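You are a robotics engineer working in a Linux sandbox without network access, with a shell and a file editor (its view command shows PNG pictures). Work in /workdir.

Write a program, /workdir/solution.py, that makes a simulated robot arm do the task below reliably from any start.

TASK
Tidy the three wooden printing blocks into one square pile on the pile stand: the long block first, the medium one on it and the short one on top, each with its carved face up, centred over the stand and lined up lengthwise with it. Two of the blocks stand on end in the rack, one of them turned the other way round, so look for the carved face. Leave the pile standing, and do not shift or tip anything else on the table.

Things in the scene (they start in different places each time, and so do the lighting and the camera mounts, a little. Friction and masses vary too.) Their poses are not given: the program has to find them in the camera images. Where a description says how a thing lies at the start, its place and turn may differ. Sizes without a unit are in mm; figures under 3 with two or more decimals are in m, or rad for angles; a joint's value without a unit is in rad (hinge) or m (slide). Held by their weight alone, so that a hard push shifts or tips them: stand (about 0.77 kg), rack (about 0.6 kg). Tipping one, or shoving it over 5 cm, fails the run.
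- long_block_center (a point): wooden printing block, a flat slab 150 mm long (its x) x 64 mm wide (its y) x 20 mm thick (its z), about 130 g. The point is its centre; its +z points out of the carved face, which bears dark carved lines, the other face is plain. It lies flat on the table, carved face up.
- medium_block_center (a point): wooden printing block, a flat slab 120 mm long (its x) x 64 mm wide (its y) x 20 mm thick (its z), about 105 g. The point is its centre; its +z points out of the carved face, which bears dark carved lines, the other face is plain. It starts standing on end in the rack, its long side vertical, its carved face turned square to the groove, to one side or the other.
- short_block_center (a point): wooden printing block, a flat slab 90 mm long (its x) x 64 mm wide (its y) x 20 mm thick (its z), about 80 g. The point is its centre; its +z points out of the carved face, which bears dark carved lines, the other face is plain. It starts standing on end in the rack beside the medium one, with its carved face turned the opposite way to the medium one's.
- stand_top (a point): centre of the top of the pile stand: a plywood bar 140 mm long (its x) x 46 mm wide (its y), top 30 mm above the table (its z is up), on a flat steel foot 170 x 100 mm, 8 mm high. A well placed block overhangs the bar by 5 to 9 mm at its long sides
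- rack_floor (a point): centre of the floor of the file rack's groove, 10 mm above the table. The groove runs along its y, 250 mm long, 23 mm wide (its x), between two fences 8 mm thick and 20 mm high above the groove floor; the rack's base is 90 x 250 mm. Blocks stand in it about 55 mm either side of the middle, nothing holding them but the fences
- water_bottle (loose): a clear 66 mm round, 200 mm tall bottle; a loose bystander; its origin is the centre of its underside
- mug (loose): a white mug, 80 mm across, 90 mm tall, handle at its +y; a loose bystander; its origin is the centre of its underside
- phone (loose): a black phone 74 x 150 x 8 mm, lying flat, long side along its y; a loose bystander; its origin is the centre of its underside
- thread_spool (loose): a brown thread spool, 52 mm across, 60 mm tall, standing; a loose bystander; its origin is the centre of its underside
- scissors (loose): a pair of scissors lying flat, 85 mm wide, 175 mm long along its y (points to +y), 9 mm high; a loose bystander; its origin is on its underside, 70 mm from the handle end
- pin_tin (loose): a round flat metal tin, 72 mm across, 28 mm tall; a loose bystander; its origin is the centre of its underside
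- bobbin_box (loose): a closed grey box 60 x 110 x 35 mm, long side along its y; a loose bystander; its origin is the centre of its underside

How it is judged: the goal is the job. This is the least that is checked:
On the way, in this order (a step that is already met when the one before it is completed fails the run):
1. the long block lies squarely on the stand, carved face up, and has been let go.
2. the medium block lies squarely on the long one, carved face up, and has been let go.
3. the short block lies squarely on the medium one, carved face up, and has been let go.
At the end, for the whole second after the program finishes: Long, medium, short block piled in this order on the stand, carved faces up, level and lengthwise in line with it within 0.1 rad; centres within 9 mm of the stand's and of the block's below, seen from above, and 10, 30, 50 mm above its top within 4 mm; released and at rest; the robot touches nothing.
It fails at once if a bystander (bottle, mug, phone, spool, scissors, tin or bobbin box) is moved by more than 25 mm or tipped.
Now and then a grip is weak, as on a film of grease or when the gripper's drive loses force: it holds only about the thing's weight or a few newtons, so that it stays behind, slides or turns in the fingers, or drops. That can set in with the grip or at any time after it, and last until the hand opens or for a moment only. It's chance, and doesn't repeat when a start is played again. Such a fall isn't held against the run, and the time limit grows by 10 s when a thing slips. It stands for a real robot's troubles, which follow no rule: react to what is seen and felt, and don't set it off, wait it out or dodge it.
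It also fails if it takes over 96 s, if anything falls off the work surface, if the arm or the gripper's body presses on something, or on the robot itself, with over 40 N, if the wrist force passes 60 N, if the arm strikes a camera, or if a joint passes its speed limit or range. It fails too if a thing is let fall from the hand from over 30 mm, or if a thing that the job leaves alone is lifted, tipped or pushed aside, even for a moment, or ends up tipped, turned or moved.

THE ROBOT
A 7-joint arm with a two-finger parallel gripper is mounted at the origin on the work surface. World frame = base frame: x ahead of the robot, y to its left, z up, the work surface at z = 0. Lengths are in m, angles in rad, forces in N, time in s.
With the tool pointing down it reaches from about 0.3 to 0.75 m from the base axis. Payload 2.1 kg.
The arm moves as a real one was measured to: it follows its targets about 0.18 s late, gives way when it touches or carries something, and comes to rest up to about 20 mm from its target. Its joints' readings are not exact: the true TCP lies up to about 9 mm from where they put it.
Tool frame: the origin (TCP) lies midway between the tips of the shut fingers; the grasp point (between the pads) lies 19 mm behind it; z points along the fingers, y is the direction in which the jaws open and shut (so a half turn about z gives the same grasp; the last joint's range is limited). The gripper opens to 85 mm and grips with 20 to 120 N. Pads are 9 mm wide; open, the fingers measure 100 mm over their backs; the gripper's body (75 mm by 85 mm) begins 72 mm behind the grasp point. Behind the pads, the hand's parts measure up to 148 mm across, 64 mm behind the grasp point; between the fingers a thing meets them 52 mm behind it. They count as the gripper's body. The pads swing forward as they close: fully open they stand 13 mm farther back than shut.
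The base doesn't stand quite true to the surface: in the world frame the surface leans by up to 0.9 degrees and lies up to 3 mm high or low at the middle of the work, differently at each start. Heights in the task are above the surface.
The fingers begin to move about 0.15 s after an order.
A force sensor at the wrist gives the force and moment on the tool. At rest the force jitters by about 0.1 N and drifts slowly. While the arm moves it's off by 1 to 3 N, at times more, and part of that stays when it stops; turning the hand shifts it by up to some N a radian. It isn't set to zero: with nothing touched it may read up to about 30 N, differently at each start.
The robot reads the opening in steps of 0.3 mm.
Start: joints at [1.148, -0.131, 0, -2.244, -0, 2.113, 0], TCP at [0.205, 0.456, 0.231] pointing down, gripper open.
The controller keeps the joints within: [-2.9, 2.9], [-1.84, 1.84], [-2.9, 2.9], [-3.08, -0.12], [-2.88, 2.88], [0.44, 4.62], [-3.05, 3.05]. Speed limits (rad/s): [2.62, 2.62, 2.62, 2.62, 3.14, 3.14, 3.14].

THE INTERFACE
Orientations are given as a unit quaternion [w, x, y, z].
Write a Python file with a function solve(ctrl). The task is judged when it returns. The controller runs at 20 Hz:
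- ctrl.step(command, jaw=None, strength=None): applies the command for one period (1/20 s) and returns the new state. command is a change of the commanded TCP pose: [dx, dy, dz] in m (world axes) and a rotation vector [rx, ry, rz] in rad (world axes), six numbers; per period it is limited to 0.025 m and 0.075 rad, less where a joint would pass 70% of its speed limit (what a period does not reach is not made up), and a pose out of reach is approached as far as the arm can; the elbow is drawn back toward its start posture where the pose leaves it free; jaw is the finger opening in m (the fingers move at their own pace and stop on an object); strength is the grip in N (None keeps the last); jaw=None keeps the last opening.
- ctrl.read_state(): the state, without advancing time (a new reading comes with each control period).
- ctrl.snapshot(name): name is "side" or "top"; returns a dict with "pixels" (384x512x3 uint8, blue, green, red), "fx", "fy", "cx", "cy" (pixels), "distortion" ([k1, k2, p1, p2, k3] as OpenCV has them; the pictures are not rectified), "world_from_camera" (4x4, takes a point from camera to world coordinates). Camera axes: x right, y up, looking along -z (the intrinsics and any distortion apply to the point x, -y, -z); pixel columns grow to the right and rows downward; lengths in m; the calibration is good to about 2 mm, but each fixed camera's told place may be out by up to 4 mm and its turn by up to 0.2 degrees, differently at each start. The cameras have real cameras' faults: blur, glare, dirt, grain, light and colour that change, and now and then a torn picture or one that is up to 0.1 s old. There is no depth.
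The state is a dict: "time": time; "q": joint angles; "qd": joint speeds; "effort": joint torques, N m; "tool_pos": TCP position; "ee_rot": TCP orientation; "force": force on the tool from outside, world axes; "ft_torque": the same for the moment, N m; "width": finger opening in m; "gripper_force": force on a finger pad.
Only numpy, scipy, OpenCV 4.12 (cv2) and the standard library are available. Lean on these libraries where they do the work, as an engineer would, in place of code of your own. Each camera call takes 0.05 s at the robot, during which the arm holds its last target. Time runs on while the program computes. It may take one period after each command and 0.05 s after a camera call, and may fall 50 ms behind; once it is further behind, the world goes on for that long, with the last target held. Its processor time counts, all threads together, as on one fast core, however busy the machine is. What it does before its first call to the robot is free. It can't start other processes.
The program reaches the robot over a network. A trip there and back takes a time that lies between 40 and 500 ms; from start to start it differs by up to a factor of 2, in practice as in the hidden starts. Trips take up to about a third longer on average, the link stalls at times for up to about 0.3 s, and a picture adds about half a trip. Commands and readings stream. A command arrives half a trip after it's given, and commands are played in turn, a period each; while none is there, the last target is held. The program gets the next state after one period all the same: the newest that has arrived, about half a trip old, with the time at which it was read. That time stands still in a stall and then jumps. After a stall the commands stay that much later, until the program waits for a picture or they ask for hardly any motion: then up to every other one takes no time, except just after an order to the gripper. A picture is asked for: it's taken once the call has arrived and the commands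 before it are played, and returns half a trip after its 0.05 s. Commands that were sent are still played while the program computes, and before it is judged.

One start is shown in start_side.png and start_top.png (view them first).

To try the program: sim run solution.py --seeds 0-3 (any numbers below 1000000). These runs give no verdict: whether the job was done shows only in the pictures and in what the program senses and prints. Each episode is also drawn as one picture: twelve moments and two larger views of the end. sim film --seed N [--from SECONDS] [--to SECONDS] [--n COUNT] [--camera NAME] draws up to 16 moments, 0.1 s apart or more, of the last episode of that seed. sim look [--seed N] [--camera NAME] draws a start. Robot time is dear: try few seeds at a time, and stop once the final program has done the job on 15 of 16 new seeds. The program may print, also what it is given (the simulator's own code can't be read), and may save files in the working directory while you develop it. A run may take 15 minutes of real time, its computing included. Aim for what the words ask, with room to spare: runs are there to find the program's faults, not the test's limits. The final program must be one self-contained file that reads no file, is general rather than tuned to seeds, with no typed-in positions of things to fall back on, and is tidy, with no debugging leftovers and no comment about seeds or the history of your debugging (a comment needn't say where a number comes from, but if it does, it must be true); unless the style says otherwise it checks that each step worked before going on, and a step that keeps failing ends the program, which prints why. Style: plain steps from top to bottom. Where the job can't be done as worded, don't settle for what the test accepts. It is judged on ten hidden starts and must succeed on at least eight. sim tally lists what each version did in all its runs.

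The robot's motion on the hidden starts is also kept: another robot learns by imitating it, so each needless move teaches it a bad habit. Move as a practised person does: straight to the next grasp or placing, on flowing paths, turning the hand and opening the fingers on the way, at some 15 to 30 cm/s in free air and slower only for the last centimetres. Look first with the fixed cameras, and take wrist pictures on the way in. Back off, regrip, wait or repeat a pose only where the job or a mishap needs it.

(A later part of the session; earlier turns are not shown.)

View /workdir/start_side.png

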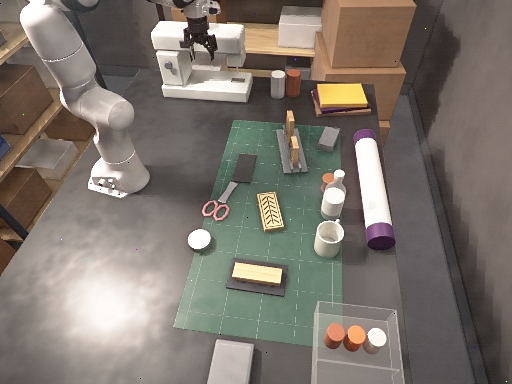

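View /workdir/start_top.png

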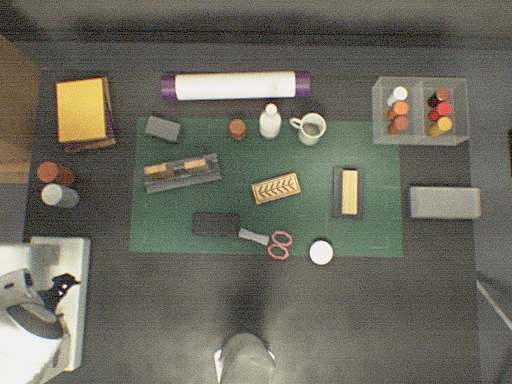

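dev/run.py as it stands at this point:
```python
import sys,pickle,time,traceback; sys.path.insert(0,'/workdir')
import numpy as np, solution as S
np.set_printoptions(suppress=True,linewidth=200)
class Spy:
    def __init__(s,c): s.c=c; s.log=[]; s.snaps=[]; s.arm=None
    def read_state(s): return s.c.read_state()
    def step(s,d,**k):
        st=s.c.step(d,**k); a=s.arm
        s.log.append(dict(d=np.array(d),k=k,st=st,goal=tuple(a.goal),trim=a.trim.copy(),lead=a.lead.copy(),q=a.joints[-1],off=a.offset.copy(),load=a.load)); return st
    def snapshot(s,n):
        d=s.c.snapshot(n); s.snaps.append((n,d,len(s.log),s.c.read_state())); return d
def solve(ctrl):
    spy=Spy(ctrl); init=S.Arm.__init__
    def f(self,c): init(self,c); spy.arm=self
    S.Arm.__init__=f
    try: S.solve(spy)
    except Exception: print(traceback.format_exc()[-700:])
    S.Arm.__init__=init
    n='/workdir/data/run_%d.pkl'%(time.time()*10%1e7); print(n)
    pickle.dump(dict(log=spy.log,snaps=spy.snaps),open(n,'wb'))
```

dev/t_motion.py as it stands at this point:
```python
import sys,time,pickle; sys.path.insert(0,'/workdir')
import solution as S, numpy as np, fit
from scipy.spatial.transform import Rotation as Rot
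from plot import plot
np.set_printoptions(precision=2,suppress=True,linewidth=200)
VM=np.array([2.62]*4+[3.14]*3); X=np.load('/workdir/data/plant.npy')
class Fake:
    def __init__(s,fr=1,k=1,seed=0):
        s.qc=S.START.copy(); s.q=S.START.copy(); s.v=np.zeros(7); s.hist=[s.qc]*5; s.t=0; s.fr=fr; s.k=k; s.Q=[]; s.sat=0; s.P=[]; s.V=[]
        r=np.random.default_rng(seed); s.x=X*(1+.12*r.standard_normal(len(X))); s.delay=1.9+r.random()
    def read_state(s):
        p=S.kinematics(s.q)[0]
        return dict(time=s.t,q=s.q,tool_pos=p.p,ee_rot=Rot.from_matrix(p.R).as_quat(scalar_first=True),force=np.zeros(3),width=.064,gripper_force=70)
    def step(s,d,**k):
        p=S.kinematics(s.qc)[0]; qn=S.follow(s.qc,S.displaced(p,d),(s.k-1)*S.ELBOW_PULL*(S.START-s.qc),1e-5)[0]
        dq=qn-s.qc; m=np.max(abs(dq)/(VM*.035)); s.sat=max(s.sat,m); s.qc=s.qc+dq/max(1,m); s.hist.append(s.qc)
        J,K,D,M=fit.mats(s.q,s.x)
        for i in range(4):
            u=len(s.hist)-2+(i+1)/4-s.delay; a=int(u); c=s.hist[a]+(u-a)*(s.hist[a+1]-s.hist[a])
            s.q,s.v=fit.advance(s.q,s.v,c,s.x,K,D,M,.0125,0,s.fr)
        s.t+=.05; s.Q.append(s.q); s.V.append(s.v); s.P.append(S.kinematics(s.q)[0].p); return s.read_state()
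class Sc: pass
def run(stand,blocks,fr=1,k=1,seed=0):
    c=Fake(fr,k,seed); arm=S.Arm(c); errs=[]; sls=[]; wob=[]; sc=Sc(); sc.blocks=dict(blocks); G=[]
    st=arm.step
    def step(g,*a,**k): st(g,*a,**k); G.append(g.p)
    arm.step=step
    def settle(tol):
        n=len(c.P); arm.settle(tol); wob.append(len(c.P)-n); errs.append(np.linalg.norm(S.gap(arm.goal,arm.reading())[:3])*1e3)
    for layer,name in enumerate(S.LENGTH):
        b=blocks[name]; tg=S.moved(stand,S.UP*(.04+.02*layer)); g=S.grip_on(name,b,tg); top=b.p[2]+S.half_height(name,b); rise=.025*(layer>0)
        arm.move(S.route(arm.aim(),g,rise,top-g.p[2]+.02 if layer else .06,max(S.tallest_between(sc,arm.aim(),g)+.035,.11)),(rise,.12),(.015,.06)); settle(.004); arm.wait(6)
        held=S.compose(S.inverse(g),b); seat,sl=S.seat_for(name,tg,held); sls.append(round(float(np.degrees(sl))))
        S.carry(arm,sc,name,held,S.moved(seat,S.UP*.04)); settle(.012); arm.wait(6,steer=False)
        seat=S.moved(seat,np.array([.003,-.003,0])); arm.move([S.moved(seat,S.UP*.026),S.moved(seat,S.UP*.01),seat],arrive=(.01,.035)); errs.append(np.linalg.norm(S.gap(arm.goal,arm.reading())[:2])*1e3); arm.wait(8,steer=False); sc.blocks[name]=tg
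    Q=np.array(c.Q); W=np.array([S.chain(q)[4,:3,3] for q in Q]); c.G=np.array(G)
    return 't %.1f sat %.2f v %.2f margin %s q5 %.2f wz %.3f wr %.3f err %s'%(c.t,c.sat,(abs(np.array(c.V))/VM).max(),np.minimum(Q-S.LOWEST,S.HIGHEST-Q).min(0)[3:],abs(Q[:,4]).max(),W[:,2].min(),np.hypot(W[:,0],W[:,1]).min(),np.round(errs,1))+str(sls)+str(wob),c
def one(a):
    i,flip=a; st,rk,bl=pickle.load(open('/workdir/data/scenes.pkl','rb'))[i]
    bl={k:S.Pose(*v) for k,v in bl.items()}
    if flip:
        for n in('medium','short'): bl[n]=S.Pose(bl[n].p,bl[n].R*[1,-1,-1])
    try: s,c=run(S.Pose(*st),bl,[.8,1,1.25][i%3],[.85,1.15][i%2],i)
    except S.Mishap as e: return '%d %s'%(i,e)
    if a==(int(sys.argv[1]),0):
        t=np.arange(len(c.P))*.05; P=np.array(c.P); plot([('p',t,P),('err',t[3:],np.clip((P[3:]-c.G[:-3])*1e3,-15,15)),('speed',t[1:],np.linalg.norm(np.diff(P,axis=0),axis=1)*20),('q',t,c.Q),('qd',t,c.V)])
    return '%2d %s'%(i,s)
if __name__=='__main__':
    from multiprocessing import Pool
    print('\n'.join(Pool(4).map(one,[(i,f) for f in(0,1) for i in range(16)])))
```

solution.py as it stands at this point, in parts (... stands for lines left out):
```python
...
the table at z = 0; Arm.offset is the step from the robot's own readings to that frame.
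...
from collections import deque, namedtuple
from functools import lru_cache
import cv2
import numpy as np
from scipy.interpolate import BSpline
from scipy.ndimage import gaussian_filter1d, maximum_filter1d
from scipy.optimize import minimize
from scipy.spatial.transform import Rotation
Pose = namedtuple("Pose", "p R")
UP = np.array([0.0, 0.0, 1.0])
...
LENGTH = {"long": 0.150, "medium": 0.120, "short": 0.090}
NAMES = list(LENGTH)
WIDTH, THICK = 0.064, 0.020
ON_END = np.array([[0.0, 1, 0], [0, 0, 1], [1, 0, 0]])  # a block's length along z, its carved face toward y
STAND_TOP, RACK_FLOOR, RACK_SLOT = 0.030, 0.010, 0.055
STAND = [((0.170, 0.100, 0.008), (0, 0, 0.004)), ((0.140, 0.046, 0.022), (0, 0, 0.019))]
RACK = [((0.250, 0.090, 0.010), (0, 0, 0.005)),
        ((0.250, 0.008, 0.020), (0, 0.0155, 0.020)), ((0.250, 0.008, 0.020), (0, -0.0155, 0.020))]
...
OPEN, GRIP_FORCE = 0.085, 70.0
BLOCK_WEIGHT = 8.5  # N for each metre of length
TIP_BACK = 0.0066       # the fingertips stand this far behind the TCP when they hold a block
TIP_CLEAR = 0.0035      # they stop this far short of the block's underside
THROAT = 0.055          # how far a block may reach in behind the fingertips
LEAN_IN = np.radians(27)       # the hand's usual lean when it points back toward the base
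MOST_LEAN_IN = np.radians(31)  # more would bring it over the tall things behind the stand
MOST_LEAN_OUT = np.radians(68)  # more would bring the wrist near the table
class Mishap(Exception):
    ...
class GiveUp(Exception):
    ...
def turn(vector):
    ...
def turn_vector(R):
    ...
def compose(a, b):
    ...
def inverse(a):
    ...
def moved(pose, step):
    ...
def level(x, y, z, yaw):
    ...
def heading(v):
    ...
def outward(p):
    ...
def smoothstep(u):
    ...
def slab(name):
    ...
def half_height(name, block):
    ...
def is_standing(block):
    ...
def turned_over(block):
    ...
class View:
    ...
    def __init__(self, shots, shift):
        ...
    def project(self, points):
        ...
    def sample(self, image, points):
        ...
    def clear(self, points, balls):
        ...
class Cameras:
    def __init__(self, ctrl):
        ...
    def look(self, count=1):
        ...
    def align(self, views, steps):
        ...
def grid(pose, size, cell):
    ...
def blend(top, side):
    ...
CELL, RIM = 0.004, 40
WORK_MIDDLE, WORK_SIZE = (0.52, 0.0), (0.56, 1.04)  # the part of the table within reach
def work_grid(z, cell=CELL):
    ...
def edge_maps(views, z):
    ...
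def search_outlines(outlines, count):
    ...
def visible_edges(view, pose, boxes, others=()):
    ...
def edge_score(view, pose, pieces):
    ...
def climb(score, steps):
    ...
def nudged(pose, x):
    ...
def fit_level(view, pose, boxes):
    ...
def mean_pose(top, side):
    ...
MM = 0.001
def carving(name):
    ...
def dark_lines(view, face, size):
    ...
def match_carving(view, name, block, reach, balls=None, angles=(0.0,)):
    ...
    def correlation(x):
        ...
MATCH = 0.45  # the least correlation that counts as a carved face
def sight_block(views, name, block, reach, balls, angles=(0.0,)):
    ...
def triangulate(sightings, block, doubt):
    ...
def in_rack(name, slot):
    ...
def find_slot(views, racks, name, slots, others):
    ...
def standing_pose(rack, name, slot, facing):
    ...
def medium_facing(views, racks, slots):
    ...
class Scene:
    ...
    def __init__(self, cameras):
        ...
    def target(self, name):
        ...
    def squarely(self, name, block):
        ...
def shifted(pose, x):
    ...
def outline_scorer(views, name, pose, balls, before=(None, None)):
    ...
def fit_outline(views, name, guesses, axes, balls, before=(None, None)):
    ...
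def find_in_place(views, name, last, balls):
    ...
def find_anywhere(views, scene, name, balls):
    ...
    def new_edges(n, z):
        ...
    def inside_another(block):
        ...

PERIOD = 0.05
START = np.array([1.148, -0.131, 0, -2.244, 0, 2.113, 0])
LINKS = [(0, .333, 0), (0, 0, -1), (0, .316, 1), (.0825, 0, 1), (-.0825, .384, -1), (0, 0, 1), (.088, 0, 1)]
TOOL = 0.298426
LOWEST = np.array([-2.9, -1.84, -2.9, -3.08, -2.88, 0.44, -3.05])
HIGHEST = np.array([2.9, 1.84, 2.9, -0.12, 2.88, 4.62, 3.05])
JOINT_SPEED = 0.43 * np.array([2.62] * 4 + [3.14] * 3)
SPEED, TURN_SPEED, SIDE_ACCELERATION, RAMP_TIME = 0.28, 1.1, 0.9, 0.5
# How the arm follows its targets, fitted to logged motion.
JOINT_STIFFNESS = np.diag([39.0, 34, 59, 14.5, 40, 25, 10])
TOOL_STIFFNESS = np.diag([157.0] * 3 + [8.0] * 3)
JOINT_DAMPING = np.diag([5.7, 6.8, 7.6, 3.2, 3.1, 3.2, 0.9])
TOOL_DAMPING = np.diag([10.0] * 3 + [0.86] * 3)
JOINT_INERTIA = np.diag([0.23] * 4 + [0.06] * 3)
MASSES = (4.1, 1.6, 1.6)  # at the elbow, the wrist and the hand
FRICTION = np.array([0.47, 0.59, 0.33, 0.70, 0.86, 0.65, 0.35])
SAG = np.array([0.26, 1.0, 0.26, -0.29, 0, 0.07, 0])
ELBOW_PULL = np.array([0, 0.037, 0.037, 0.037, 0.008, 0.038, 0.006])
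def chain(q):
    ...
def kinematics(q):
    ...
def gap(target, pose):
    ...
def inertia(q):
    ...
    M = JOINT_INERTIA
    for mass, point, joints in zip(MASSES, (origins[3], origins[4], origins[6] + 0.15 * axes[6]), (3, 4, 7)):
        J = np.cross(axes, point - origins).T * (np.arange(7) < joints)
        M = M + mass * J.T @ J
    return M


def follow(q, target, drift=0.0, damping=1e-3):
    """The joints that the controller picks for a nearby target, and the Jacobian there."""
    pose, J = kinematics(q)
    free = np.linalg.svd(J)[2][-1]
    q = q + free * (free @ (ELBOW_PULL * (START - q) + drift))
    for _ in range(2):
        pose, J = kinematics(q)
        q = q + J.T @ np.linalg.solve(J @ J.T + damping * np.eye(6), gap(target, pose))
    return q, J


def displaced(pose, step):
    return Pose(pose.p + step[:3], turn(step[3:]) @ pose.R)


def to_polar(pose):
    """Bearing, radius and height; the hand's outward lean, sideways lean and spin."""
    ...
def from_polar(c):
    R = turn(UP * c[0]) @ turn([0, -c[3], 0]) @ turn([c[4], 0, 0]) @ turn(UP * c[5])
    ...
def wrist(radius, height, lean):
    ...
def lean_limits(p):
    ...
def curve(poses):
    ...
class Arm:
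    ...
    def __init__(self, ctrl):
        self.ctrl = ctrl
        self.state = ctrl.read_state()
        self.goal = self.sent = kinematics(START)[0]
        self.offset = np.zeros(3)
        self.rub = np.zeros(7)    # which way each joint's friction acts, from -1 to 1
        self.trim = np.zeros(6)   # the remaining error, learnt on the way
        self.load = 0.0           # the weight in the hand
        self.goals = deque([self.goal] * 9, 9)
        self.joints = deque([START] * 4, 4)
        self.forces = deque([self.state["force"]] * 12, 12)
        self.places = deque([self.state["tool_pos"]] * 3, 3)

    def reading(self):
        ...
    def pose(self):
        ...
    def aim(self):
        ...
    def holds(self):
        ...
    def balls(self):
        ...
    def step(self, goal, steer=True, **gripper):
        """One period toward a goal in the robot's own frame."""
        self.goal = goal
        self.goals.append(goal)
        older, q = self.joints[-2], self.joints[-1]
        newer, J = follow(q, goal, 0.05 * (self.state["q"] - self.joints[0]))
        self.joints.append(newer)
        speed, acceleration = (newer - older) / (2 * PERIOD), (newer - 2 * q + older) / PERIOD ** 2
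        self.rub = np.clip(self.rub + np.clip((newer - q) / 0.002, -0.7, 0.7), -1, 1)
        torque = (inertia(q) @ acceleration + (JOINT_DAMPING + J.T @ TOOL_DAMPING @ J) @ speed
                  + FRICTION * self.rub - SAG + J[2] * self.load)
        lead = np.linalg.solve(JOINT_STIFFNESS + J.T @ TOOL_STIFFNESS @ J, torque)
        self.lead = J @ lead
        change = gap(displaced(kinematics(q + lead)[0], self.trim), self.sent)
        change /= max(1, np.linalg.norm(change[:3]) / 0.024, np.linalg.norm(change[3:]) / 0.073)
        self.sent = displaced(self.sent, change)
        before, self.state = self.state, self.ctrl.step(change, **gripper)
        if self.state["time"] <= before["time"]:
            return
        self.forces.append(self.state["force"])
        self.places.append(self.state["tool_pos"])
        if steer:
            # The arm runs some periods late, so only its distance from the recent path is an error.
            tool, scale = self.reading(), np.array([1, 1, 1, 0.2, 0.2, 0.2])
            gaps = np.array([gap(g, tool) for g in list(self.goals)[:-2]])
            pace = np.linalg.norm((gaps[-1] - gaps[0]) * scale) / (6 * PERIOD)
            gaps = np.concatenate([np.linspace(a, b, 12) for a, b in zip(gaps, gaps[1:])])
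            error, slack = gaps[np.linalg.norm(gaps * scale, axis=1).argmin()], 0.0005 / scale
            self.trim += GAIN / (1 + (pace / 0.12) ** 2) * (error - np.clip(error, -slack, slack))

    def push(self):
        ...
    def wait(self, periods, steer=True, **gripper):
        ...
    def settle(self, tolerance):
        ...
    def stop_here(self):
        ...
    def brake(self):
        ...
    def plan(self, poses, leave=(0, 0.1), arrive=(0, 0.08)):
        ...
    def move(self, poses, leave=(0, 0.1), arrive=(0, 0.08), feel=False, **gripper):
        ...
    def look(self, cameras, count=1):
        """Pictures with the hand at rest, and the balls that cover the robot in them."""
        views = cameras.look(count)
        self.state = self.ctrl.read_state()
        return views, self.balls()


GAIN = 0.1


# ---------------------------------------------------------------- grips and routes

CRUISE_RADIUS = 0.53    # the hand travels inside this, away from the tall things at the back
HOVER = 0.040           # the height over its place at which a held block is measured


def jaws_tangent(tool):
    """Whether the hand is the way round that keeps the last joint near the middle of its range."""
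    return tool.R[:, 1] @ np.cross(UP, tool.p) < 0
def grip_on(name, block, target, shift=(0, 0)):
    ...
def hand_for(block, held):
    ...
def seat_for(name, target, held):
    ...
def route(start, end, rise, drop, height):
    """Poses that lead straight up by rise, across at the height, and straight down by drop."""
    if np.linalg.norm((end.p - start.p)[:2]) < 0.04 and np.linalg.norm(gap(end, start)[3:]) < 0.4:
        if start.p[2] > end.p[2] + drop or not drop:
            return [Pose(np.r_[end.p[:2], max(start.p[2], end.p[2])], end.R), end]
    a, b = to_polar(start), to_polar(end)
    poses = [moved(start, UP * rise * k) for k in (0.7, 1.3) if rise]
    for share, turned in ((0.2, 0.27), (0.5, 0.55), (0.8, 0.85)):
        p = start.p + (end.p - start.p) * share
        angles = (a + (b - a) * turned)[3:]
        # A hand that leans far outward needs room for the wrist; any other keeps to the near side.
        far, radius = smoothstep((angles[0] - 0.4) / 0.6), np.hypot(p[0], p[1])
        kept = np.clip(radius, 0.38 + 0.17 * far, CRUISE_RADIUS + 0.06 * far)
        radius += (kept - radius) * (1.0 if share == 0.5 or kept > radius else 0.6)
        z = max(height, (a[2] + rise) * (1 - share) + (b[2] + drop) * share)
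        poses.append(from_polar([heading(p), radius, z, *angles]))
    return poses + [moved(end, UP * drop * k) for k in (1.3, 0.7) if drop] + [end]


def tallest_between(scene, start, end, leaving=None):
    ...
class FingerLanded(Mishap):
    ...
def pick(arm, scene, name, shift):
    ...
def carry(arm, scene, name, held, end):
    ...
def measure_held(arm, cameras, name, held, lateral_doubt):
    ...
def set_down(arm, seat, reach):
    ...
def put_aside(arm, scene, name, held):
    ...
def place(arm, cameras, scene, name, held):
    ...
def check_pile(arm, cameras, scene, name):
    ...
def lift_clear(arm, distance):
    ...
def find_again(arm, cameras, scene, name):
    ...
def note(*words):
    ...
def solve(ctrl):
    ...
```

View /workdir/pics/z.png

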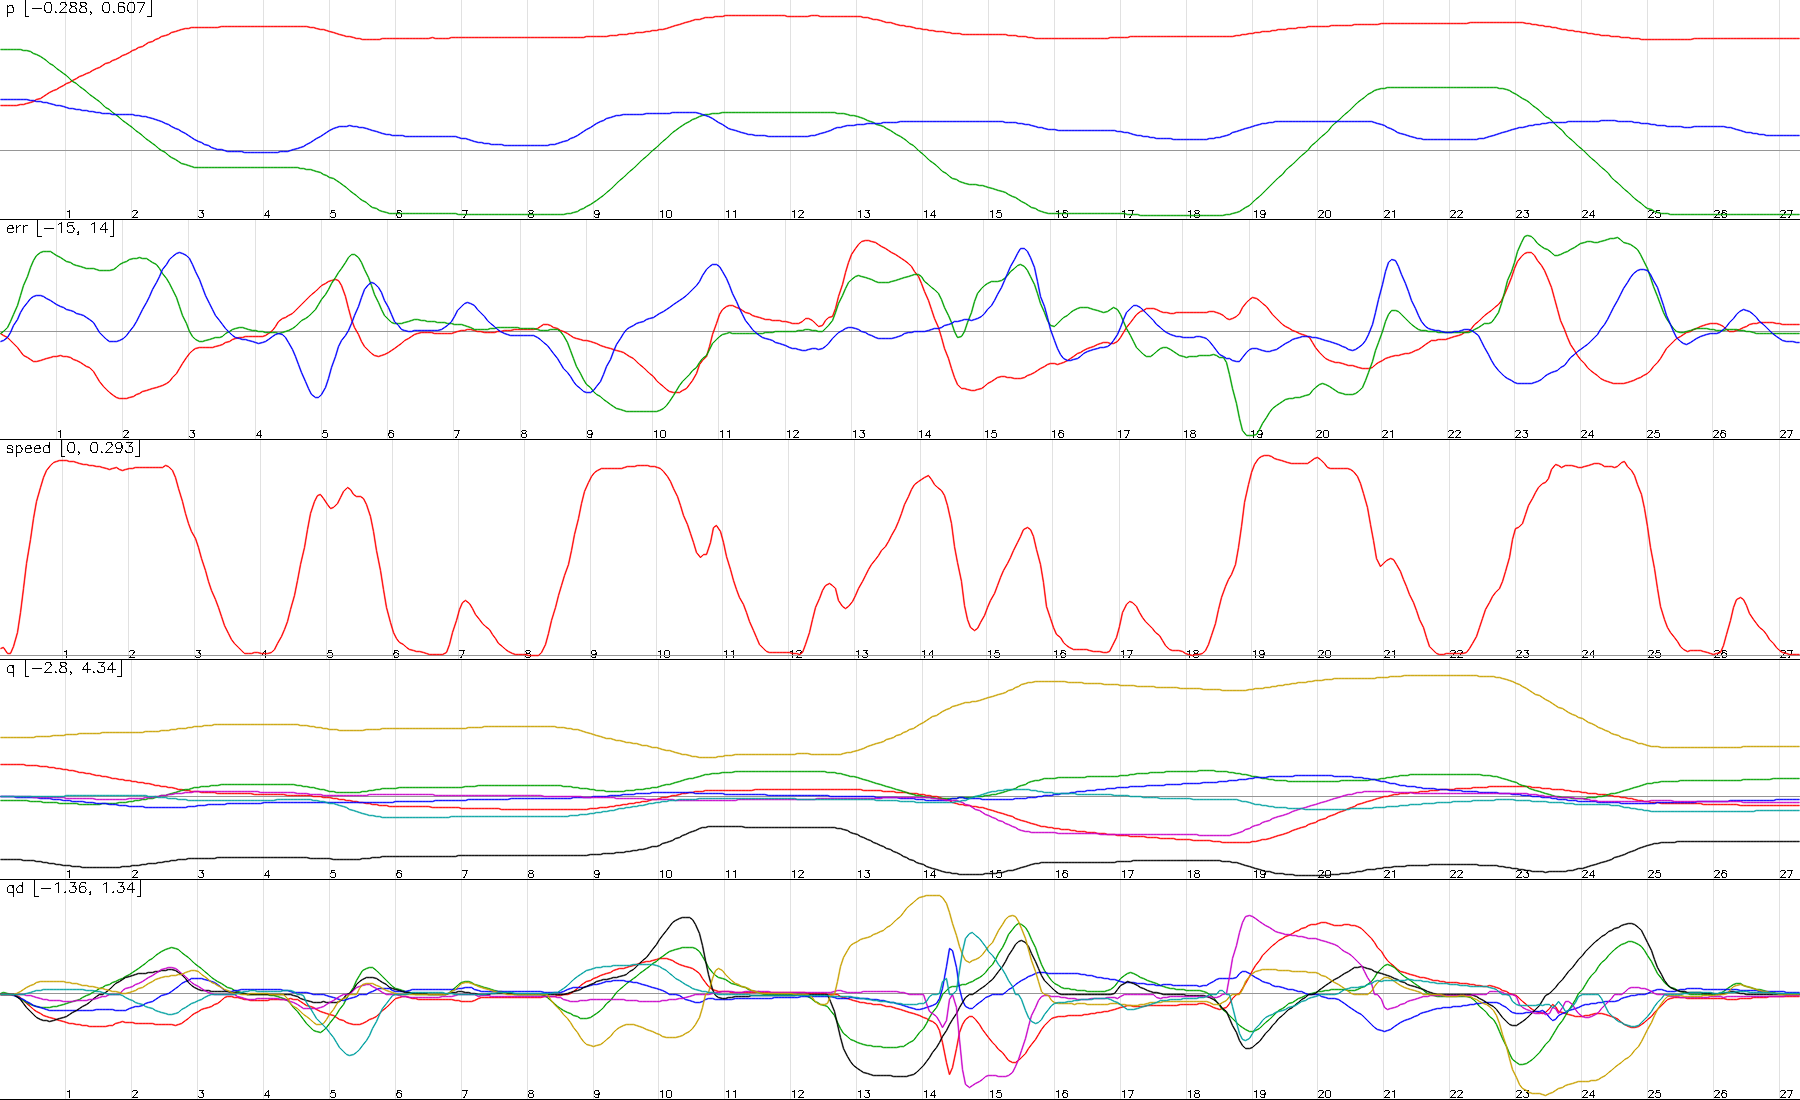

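```bash
cd /workdir; python3 - <<'E'
s=open('solution.py').read()
old=s[s.index("        change = gap(displaced(kinematics(q + lead)"):s.index("        before, self.state")]
s=s.replace(old,'''        # Ask only for motion that the joints can make in a period, so that none of it is lost.
        drift = 0.05 * (self.state["q"] - self.joints[0])
        turns = follow(self.sent, displaced(kinematics(q + lead)[0], self.trim), drift)[0] - self.sent
        turns /= max(1, np.abs(turns / (0.65 * PERIOD * SPEED_LIMITS)).max())
        sent = kinematics(self.sent)[0]
        change = gap(kinematics(self.sent + turns)[0], sent)
        turns /= max(1, np.linalg.norm(change[:3]) / 0.024, np.linalg.norm(change[3:]) / 0.073)
        self.sent = self.sent + turns
        change = gap(kinematics(self.sent)[0], sent)
''')
s=s.replace("        self.goal = self.sent = kinematics(START)[0]\n","        self.goal = kinematics(START)[0]\n        self.sent = START         # the joints that the controller has been asked for\n")
s=s.replace('''        newer, J = follow(q, goal, 0.05 * (self.state["q"] - self.joints[0]))''','''        drift = 0.05 * (self.state["q"] - self.joints[0])
        newer, J = follow(q, goal, drift)''').replace('''        drift = 0.05 * (self.state["q"] - self.joints[0])
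        turns =''','''        turns =''')
s=s.replace("JOINT_SPEED = 0.43 * np.array([2.62] * 4 + [3.14] * 3)","SPEED_LIMITS = np.array([2.62] * 4 + [3.14] * 3)\nJOINT_SPEED = 0.45 * SPEED_LIMITS")
s=s.replace("CRUISE_RADIUS = 0.53 ","CRUISE_RADIUS = 0.51 ").replace("CRUISE_RADIUS + 0.06 * far","CRUISE_RADIUS + 0.08 * far")
open('solution.py','w').write(s)
s=open('dev/t_motion.py').read()
s=s.replace("+str(sls)+str(wob)","+str(wob)+' q2x %s'%Q[np.nonzero(np.diff(np.sign(Q[:,5]-np.pi)))[0],1]")
open('dev/t_motion.py','w').write(s)
E
cd dev; export OMP_NUM_THREADS=1; python3 t_motion.py 3
```

View /workdir/pics/z.png

```text
 0 t 25.1 sat 0.74 v 0.45 margin [0.13 2.57 0.11 2.22] q5 0.31 wz 0.112 wr 0.204 err [0.8 1.2 0.3 2.5 1.2 2.2 1.2 2.7 0.8][2, 4, 3, 6, 3, 5] q2x [-0.12 -0.16]
 1 t 25.3 sat 0.76 v 0.46 margin [0.23 2.64 0.14 2.55] q5 0.24 wz 0.111 wr 0.244 err [0.9 1.3 0.6 3.4 2.5 0.8 0.8 1.2 3.1][2, 4, 2, 7, 2, 4] q2x [-0.11 -0.07]
 2 t 26.2 sat 0.96 v 0.45 margin [0.2  2.59 0.12 2.76] q5 0.29 wz 0.119 wr 0.242 err [2.7 2.  1.4 3.9 0.9 2.4 0.6 3.7 2.6][4, 5, 5, 10, 3, 9] q2x [-0.24 -0.08]
 3 t 25.3 sat 1.19 v 0.45 margin [0.3  2.32 0.21 2.75] q5 0.56 wz 0.107 wr 0.263 err [2.  1.6 0.6 2.2 3.9 0.7 0.9 2.  2.9][2, 4, 2, 5, 2, 3] q2x [-0.09 -0.05]
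 4 t 26.9 sat 0.93 v 0.45 margin [0.26 2.16 0.28 2.22] q5 0.72 wz 0.107 wr 0.249 err [1.1 1.8 0.8 2.1 2.4 0.9 1.3 2.9 1. ][1, 3, 2, 4, 2, 4] q2x [-0.08 -0.05]
 5 t 27.0 sat 0.84 v 0.45 margin [0.32 2.5  0.3  2.63] q5 0.38 wz 0.109 wr 0.298 err [1.5 3.5 1.3 2.8 8.  2.5 1.9 6.3 5.7][2, 5, 2, 6, 3, 6] q2x [-0.18  0.  ]
 6 t 26.2 sat 0.82 v 0.49 margin [0.17 2.59 0.13 2.76] q5 0.29 wz 0.106 wr 0.216 err [1.1 1.7 3.1 0.9 8.4 1.6 0.3 1.3 5.5][2, 3, 19, 2, 1, 2] q2x [-0.12 -0.06]
 7 t 26.8 sat 0.72 v 0.45 margin [0.07 1.42 0.1  2.27] q5 1.46 wz 0.111 wr 0.204 err [0.7 1.5 0.4 0.6 3.4 1.4 1.3 3.  1.6][1, 2, 1, 4, 1, 4] q2x [-0.35 -0.22]
 8 t 24.7 sat 0.73 v 0.47 margin [0.12 2.48 0.12 2.8 ] q5 0.40 wz 0.133 wr 0.212 err [0.6 1.3 2.  1.9 5.1 2.  1.  5.4 1.7][3, 3, 2, 2, 1, 4] q2x [-0.19 -0.16]
 9 t 25.8 sat 0.92 v 0.47 margin [0.29 2.42 0.29 2.75] q5 0.46 wz 0.106 wr 0.260 err [1.9 2.3 0.2 2.2 4.5 1.  3.  3.2 2.2][1, 2, 2, 3, 4, 3] q2x [-0.09 -0.05]
10 t 28.1 sat 0.80 v 0.54 margin [0.23 1.25 0.1  2.19] q5 1.63 wz 0.116 wr 0.247 err [1.  0.8 0.2 1.6 3.7 0.7 2.2 1.3 1.3][2, 4, 1, 4, 3, 5] q2x [-0.19 -0.11]
11 t 25.6 sat 0.73 v 0.46 margin [0.08 2.58 0.12 2.91] q5 0.30 wz 0.110 wr 0.193 err [3.1 3.5 1.7 1.7 2.7 1.  3.  2.2 0.3][3, 4, 3, 4, 2, 5] q2x [-0.16 -0.13]
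12 t 24.8 sat 0.94 v 0.46 margin [0.23 2.35 0.2  2.51] q5 0.53 wz 0.107 wr 0.260 err [1.5 1.7 1.4 2.3 4.1 0.6 1.1 1.4 4.2][1, 2, 2, 3, 1, 3] q2x [-0.23 -0.05]
13 t 27.4 sat 0.81 v 0.48 margin [0.28 1.51 0.28 2.32] q5 1.37 wz 0.109 wr 0.260 err [1.3 2.2 0.6 2.1 6.6 3.7 1.3 2.3 1.5][3, 7, 3, 8, 3, 7] q2x [-0.08 -0.02]
14 t 27.7 sat 0.83 v 0.50 margin [0.19 1.38 0.11 2.24] q5 1.50 wz 0.108 wr 0.249 err [2.  2.  0.4 3.4 3.2 1.5 2.  0.7 2.2][3, 4, 3, 5, 4, 3] q2x [-0.09 -0.14]
15 t 25.4 sat 0.80 v 0.45 margin [0.22 2.27 0.22 2.72] q5 0.61 wz 0.107 wr 0.257 err [1.6 3.2 1.3 3.1 2.7 1.5 1.  1.6 2.4][3, 4, 2, 5, 3, 5] q2x [-0.23 -0.06]
 0 t 25.3 sat 0.73 v 0.46 margin [0.15 2.36 0.17 2.22] q5 0.52 wz 0.132 wr 0.237 err [0.8 1.2 0.3 1.4 1.9 2.1 3.2 2.3 2. ][2, 4, 1, 5, 2, 5] q2x [-0.18 -0.11 -0.13]
 1 t 25.3 sat 0.92 v 0.47 margin [0.22 2.37 0.18 2.55] q5 0.51 wz 0.123 wr 0.259 err [0.9 1.3 0.6 0.4 1.4 0.9 2.9 3.  0.8][2, 4, 1, 5, 2, 6] q2x [-0.17 -0.03 -0.11]
 2 t 26.3 sat 0.74 v 0.46 margin [0.24 2.25 0.14 2.78] q5 0.63 wz 0.121 wr 0.249 err [2.7 2.  1.4 2.7 3.7 2.1 3.6 2.6 2.6][4, 5, 2, 5, 4, 7] q2x [-0.16 -0.16 -0.09]
 3 t 26.6 sat 2.95 v 0.55 margin [0.28 2.32 0.25 2.75] q5 0.56 wz 0.121 wr 0.291 err [2.  1.6 0.6 1.6 4.5 1.1 1.9 2.2 4.3][2, 4, 2, 3, 2, 27] q2x [-0.16 -0.03 -0.08]
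 4 t 26.8 sat 0.78 v 0.46 margin [0.29 2.13 0.3  2.22] q5 0.75 wz 0.122 wr 0.290 err [1.1 1.8 0.8 1.2 2.5 1.6 1.3 1.9 1.1][1, 3, 2, 4, 2, 3] q2x [-0.15 -0.05 -0.08]
 5 t 27.0 sat 1.00 v 0.53 margin [0.31 2.51 0.37 2.63] q5 0.37 wz 0.123 wr 0.298 err [ 1.5  3.5  1.3  2.   5.7  6.2  3.1 11.3  3. ][2, 5, 3, 6, 2, 6] q2x [-0.1  -0.09 -0.05]
 6 t 25.3 sat 0.93 v 0.47 margin [0.16 2.59 0.14 2.76] q5 0.29 wz 0.122 wr 0.222 err [1.1 1.7 3.1 0.8 0.9 0.8 3.2 8.3 1.6][2, 3, 1, 3, 1, 1] q2x [-0.19 -0.04 -0.12]
 7 t 27.1 sat 0.73 v 0.48 margin [0.1  1.45 0.25 2.27] q5 1.43 wz 0.131 wr 0.231 err [0.7 1.5 0.4 1.5 1.  0.8 0.9 2.8 1.3][1, 2, 2, 2, 1, 5] q2x [-0.31 -0.34 -0.17]
 8 t 24.7 sat 0.73 v 0.46 margin [0.1  2.59 0.11 2.8 ] q5 0.29 wz 0.145 wr 0.203 err [0.6 1.3 2.  2.5 5.9 2.5 3.1 4.5 1.5][3, 3, 1, 4, 2, 3] q2x [-0.27 -0.15 -0.19]
 9 t 25.7 sat 0.76 v 0.45 margin [0.28 2.41 0.27 2.75] q5 0.47 wz 0.121 wr 0.290 err [1.9 2.3 0.2 2.  2.3 1.6 2.2 4.  1.1][1, 2, 1, 3, 2, 3] q2x [-0.16 -0.05 -0.08]
10 t 28.2 sat 0.96 v 0.66 margin [0.19 1.27 0.18 2.19] q5 1.61 wz 0.118 wr 0.258 err [1.  0.8 0.2 1.5 1.1 0.6 1.6 3.2 0.7][2, 4, 2, 4, 2, 4] q2x [-0.17 -0.23 -0.07]
11 t 25.5 sat 0.73 v 0.45 margin [0.09 2.66 0.13 2.9 ] q5 0.22 wz 0.125 wr 0.196 err [3.1 3.5 1.7 1.9 1.9 1.1 2.9 2.8 0.3][3, 4, 3, 5, 3, 4] q2x [-0.23 -0.09 -0.18]
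12 t 24.9 sat 0.93 v 0.47 margin [0.27 2.37 0.24 2.51] q5 0.51 wz 0.122 wr 0.273 err [1.5 1.7 1.4 1.2 2.5 1.1 2.  5.4 0.3][1, 2, 1, 3, 2, 3] q2x [-0.17 -0.14 -0.08]
13 t 27.5 sat 0.93 v 0.47 margin [0.28 1.54 0.36 2.32] q5 1.34 wz 0.123 wr 0.289 err [1.3 2.2 0.6 1.3 2.5 0.7 1.6 5.8 2.6][3, 7, 5, 8, 3, 6] q2x [-0.14 -0.01 -0.08]
14 t 27.4 sat 0.83 v 0.47 margin [0.19 1.42 0.17 2.24] q5 1.46 wz 0.123 wr 0.258 err [2.  2.  0.4 1.  1.1 1.  3.5 3.3 1.5][3, 4, 2, 3, 2, 4] q2x [-0.19 -0.08 -0.13]
15 t 25.4 sat 0.93 v 0.45 margin [0.27 2.29 0.29 2.72] q5 0.59 wz 0.121 wr 0.267 err [1.6 3.2 1.3 0.9 2.1 1.5 2.4 3.6 1.3][3, 4, 2, 4, 2, 3] q2x [-0.17 -0.14 -0.08]
```

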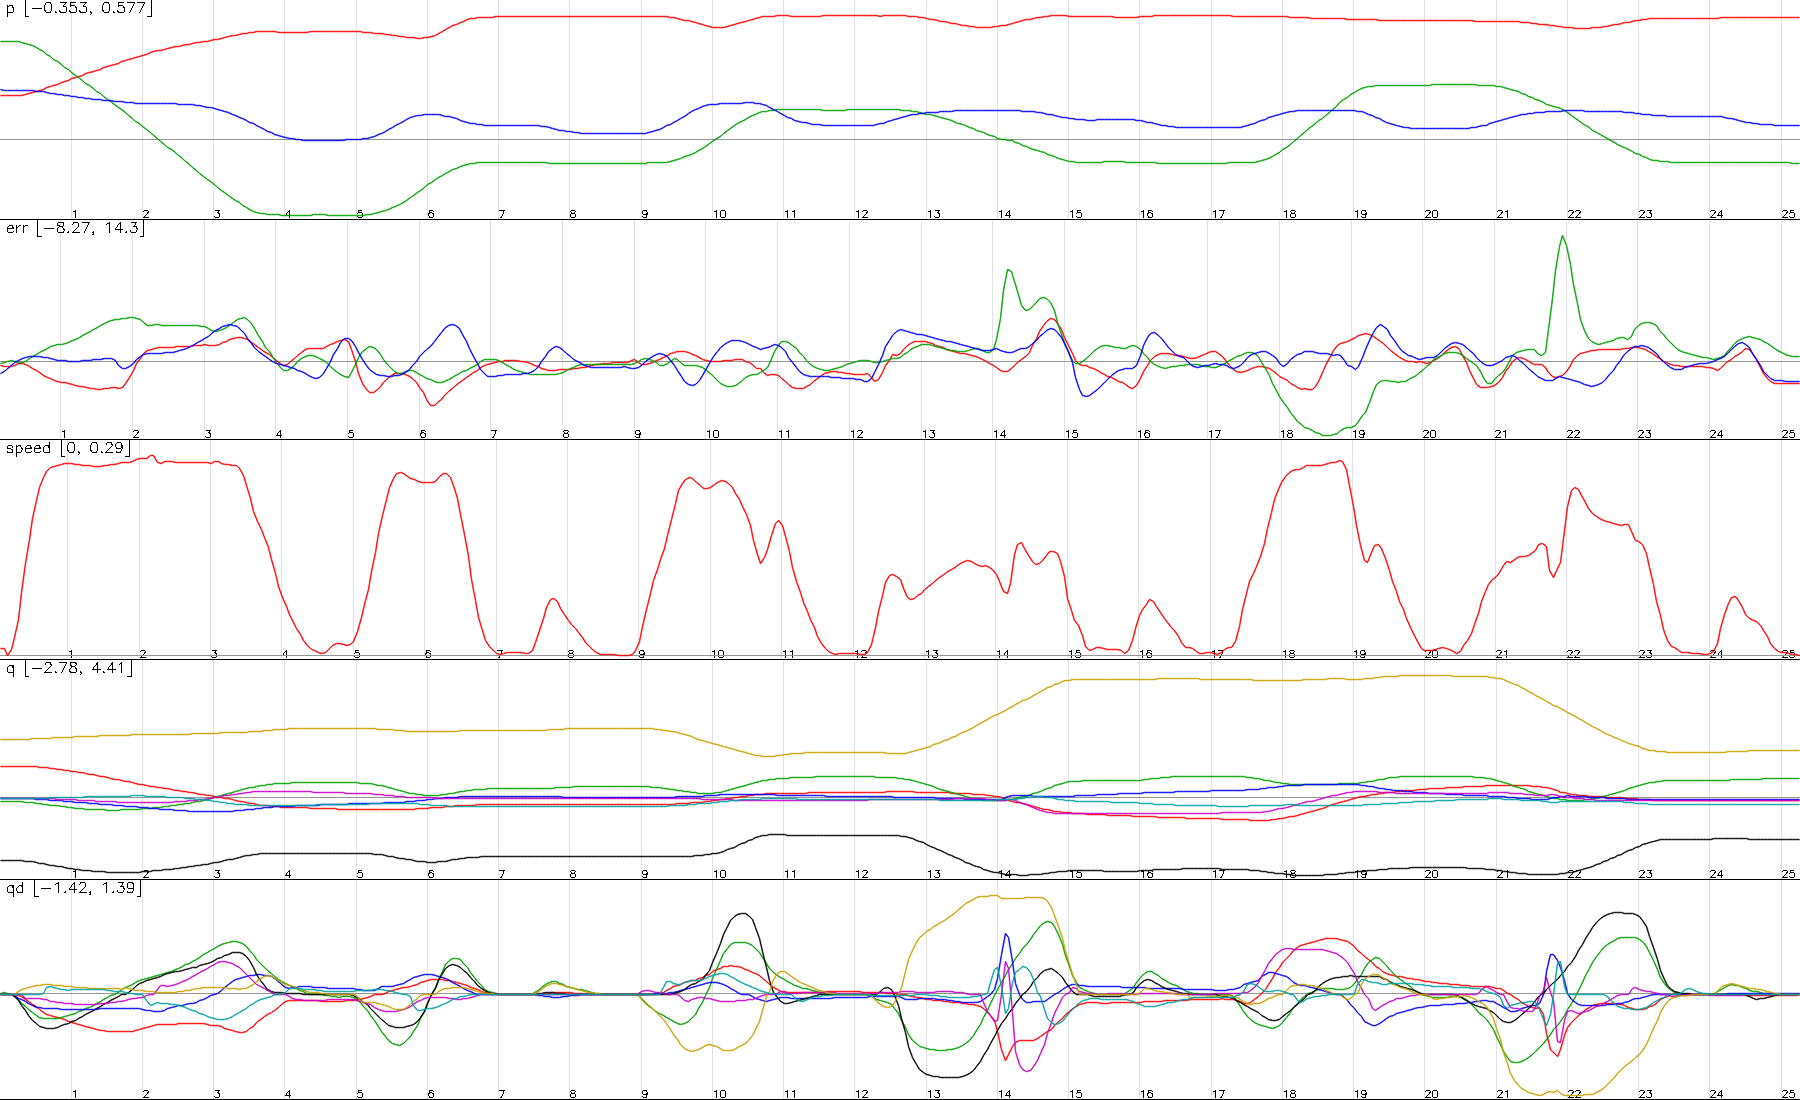

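```bash
cd /workdir; python3 - <<'E'
s=open('solution.py').read()
old=s[s.index("def follow"):s.index("def displaced")]
s=s.replace(old,'''def follow(q, target, drift=0.0, damping=None):
    """The joints that the controller picks for a nearby target, and the Jacobian there."""
    if damping is None:
        # With the hand in line with the forearm, a sideways lean would spin the wrist.
        damping = 3e-4 + DAMP * np.exp(-((q[5] - np.pi) / 0.22) ** 2)
    pose, J = kinematics(q)
    free = np.linalg.svd(J)[2][-1]
    q = q + free * (free @ (ELBOW_PULL * (START - q) + drift))
    for _ in range(2):
        pose, J = kinematics(q)
        q = q + J.T @ np.linalg.solve(J @ J.T + damping * np.eye(6), gap(target, pose))
    return q, J


''').replace("GAIN = 0.1","GAIN = 0.1\nDAMP = 0.02")
open('solution.py','w').write(s)
s=open('dev/t_motion.py').read()
s=s.replace("c.G=np.array(G)","c.G=np.array(G); c.stat=[c.t,c.sat,abs(np.diff(c.V,axis=0)).max(),*errs,sum(wob)]").replace("    return '%2d %s'%(i,s)","    return ('%2d %s'%(i,s),c.stat)")
s=s[:s.index("    print('\\n'.join(Pool")]+'''    for setting in sys.argv[2:]:
        exec(setting,S.__dict__)
        r=Pool(4).map(one,[(i,f) for f in(0,1) for i in range(16)]); [print(x) for x in r if isinstance(x,str)]; r=[x for x in r if not isinstance(x,str)]
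        if len(sys.argv)==3: print('\\n'.join(x[0] for x in r))
        a=np.array([x[1] for x in r]); print(setting,'\\n',a.mean(0),'\\n',a.max(0))
'''
open('dev/t_motion.py','w').write(s)
E
cd dev; export OMP_NUM_THREADS=1; python3 t_motion.py 3 DAMP=0.003 DAMP=0.01 DAMP=0.03 "DAMP=.01;GAIN=.15" GAIN=.2 "GAIN=.15;CRUISE_RADIUS=.48"
```

```text
DAMP=0.003 
 [26.06  0.83  0.49  1.5   1.97  1.02  1.9   3.21  1.49  1.94  3.39  1.89 19.84] 
 [28.2   0.97  0.8   3.13  3.5   3.09  3.9   8.37  5.66  3.73 10.79  5.74 35.  ]
DAMP=0.01 
 [26.03  0.85  0.53  1.5   1.97  1.02  1.92  3.19  1.45  1.93  3.35  1.77 20.  ] 
 [28.15  0.96  0.8   3.13  3.5   3.09  3.9   7.79  4.78  3.88  8.89  5.73 36.  ]
DAMP=0.03 
 [26.03  0.88  0.56  1.5   1.97  1.02  1.91  3.39  1.38  1.92  3.28  1.87 20.03] 
 [28.1   0.97  0.79  3.13  3.5   3.09  3.9   7.66  4.93  3.95  7.72  5.69 35.  ]
DAMP=.01;GAIN=.15 
 [26.13  0.85  0.53  1.54  2.25  1.02  2.01  3.37  1.63  1.74  3.31  2.39 22.  ] 
 [28.15  0.96  0.81  2.97  4.46  3.14  3.97  7.45  5.4   3.81  7.65  6.84 42.  ]
GAIN=.2 
 [26.3   0.85  0.52  1.64  2.5   1.18  2.21  3.53  2.13  1.9   3.73  2.96 25.56] 
 [29.85  0.96  0.82  2.86  5.39  3.49  4.    7.09  8.35  3.99  7.31 10.57 86.  ]
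GAIN=.15;CRUISE_RADIUS=.48 
 [26.38  0.83  0.5   1.53  2.41  0.78  2.09  3.38  1.77  1.81  3.45  2.51 21.88] 
 [28.25  0.99  0.75  2.97  4.78  2.68  3.85  7.74  7.71  3.73  9.5   7.28 39.  ]
```

```bash
cd /workdir; sed -i 's/^DAMP = 0.02/DAMP = 0.006/; s/CRUISE_RADIUS = 0.51 /CRUISE_RADIUS = 0.50 /' solution.py; sim run dev/run.py --seeds 3; sim run dev/run.py --seeds 7-8
```

```text
seed 3: ran (29.84 s, 0.81 s of it while the program computed)
  peaks (forces smoothed over 0.04 s; joint_speed as a share of its limit): {'wrist_N': 12.74, 'joint_speed': 0.47}
  printed:
      long [0.89, 0.9] [0.4 0.7 0. ]
      rack [0.42 0.46 0.53] [-0.  -0.7  0. ]
      evidence 1.38
    long 0.0
      table touch 1.0 [ 0.0004  0.0024  0.001  -0.0011 -0.0009  0.0022]
      grip 60.9 78 [ 0.0033  0.0038  0.0017  0.0019 -0.0031  0.0018]
      sight long [(0.0, [0.0, 0.0], 0.0), (0.8, [1.1, 1.5], 0.1)]
      hover miss [ 1.1  1.2 -0.3]
      seat [-0.      0.0007  0.0001 -0.0012 -0.0011  0.0036]
      sight long [(0.0, [0.0, 0.0], 0.0), (0.87, [0.3, 0.8], 0.5)]
    medium 10.3
      grip 62.2 76 [-0.0004 -0.0006 -0.0015  0.0001 -0.0033 -0.0033]
      sight medium [(0.89, [4.6, 2.5], -0.6), (0.87, [4.6, -0.0], 0.5)]
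      hover miss [4.9 1.9 2.2]
      seat [-0.0001 -0.0008  0.0004 -0.0021 -0.0011  0.0014]
      sight medium [(0.89, [1.7, 0.7], -0.3), (0.86, [0.3, 0.4], 0.2)]
    short 19.0
      grip 60.2 78 [-0.0003 -0.0005 -0.0005 -0.0039  0.0014  0.0003]
      sight short [(0.0, [0.0, 0.0], 0.0), (0.81, [-1.1, -3.0], -1.5)]
      hover miss [-0.9 -0.7 -2.4]
      seat [-0.0008 -0.0006  0.0024  0.0002 -0.0039  0.0029]
      sight short [(0.0, [0.0, 0.0], 0.0), (0.85, [0.3, 1.5], 0.2)]
      sight short [(0.0, [0.0, 0.0], 0.0), (0.83, [-0.1, 1.5], 0.2)]
    /workdir/data/run_2195496.pkl
seed 3 drawn, picture: /workdir/pics/film_19_3.png
1 run
seed 7: ran (32.34 s, 0.82 s of it while the program computed)
  peaks (forces smoothed over 0.04 s; joint_speed as a share of its limit): {'wrist_N': 13.65, 'joint_speed': 0.47}
  printed:
      long [0.88, 0.77] [-3.1  2.8  0. ]
      rack [0.43 0.45 0.53] [-3.8  3.8  0. ]
      evidence 1.57
    long 0.0
      table touch 5.6 [-0.0013 -0.0019  0.0056 -0.0019 -0.0012 -0.0063]
      grip 60.9 78 [ 0.0006  0.0026  0.0012  0.0079 -0.0026  0.0021]
      sight long [(0.0, [0.0, 0.0], 0.0), (0.87, [1.3, -2.1], -0.3)]
      hover miss [ 1.2 -1.9  0.3]
      seat [ 0.0008 -0.0018 -0.0032 -0.0057 -0.0048  0.003 ]
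      sight long [(0.0, [0.0, 0.0], 0.0), (0.87, [-1.6, 3.5], -0.1)]
    medium 9.7
      grip 62.6 76 [ 0.     -0.0002 -0.0037 -0.0016 -0.0001  0.    ]
      sight medium [(0.91, [4.8, 3.3], 0.4), (0.92, [10.5, -2.8], 0.7)]
      hover miss [7.5 1.8 8.1]
      seat [ 0.0005 -0.0019  0.003  -0.006  -0.0073 -0.0024]
      sight medium [(0.9, [-4.8, 3.6], 0.2), (0.9, [-0.7, 3.8], 1.0)]
    short 20.3
      grip 60.2 77 [ 0.0007 -0.0006  0.0009 -0.0036 -0.0003 -0.0027]
      sight short [(0.0, [0.0, 0.0], 0.0), (0.91, [-1.3, 0.6], -1.2)]
      hover miss [-1.1  0.2  0.6]
      seat [-0.0016 -0.0001  0.0023 -0.0026 -0.0006  0.0008]
      sight short [(0.0, [0.0, 0.0], 0.0), (0.92, [0.8, 1.2], -1.4)]
      sight short [(0.0, [0.0, 0.0], 0.0), (0.88, [1.2, 1.2], -0.8)]
    /workdir/data/run_2195805.pkl
seed 8: ran (38.83 s, 1.07 s of it while the program computed)
  peaks (forces smoothed over 0.04 s; joint_speed as a share of its limit): {'wrist_N': 17.27, 'joint_speed': 0.47}
  printed:
      long [0.91, 0.93] [-2.   3.7  0. ]
      rack [0.46 0.48 0.54] [-1.8  0.2  0. ]
      evidence 0.27
    long 0.0
      table touch 4.4 [ 0.0003  0.0002  0.0044 -0.0042 -0.0013 -0.0025]
      grip 60.9 77 [-0.0001 -0.0025 -0.0001  0.0015 -0.0025 -0.0038]
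    long block: the hand bumped into something 6.9
      sight long [(0.0, [0.0, 0.0], 0.0), (0.93, [3.7, 0.7], -0.4)]
      found [ 0.516 -0.315  0.01 ] [0. 0. 1.]
    long 7.8
      table touch 0.1 [-0.0012 -0.0011  0.0001 -0.0045  0.0032 -0.0015]
      grip 60.9 77 [ 0.001  -0.0017 -0.0005 -0.0042  0.0003 -0.0014]
    long block: the hand bumped into something 11.3
      sight long [(0.0, [0.0, 0.0], 0.0), (0.93, [2.4, -1.3], 0.1)]
      found [ 0.515 -0.313  0.01 ] [0. 0. 1.]
    long 12.1
      table touch 0.0 [-0.0005 -0.0027  0.     -0.0039 -0.0003 -0.0012]
      grip 60.9 77 [-0.0003 -0.0053 -0.0004 -0.0064 -0.0016 -0.0027]
      sight long [(0.0, [0.0, 0.0], 0.0), (0.84, [0.2, -0.5], -0.1)]
      hover miss [ 0.2 -0.5  0.1]
      seat [ 0.      0.0019 -0.0021  0.002  -0.003   0.0046]
      sight long [(0.0, [0.0, 0.0], 0.0), (0.82, [-0.4, 0.0], 0.2)]
    medium 19.3
      grip 62.2 76 [-0.0002 -0.001  -0.0022  0.001  -0.0028 -0.0015]
      sight medium [(0.89, [-2.3, 3.2], -0.5), (0.82, [2.5, -1.5], -2.4)]
      hover miss [-0.7  2.8  6.1]
      seat [ 0.0016 -0.0022  0.0033 -0.0019 -0.0086 -0.0033]
      sight medium [(0.89, [-2.2, 2.8], -0.6), (0.86, [0.6, 0.8], -0.7)]
    short 27.7
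      grip 60.5 77 [-0.0003  0.0006  0.0014 -0.0022  0.0049 -0.0002]
      sight short [(0.0, [0.0, 0.0], 0.0), (0.88, [-6.8, 2.3], -1.0)]
      hover miss [-5.8  0.5  2.2]
      seat [-0.0007 -0.0004  0.003  -0.0066 -0.0054  0.0002]
      sight short [(0.0, [0.0, 0.0], 0.0), (0.87, [1.3, -0.8], -1.0)]
      sight short [(0.0, [0.0, 0.0], 0.0), (0.85, [1.3, -0.9], -0.9)]
    /workdir/data/run_2195870.pkl
seed 7 drawn, picture: /workdir/pics/film_21_7.png
seed 8 drawn, picture: /workdir/pics/film_21_8.png
2 run
```

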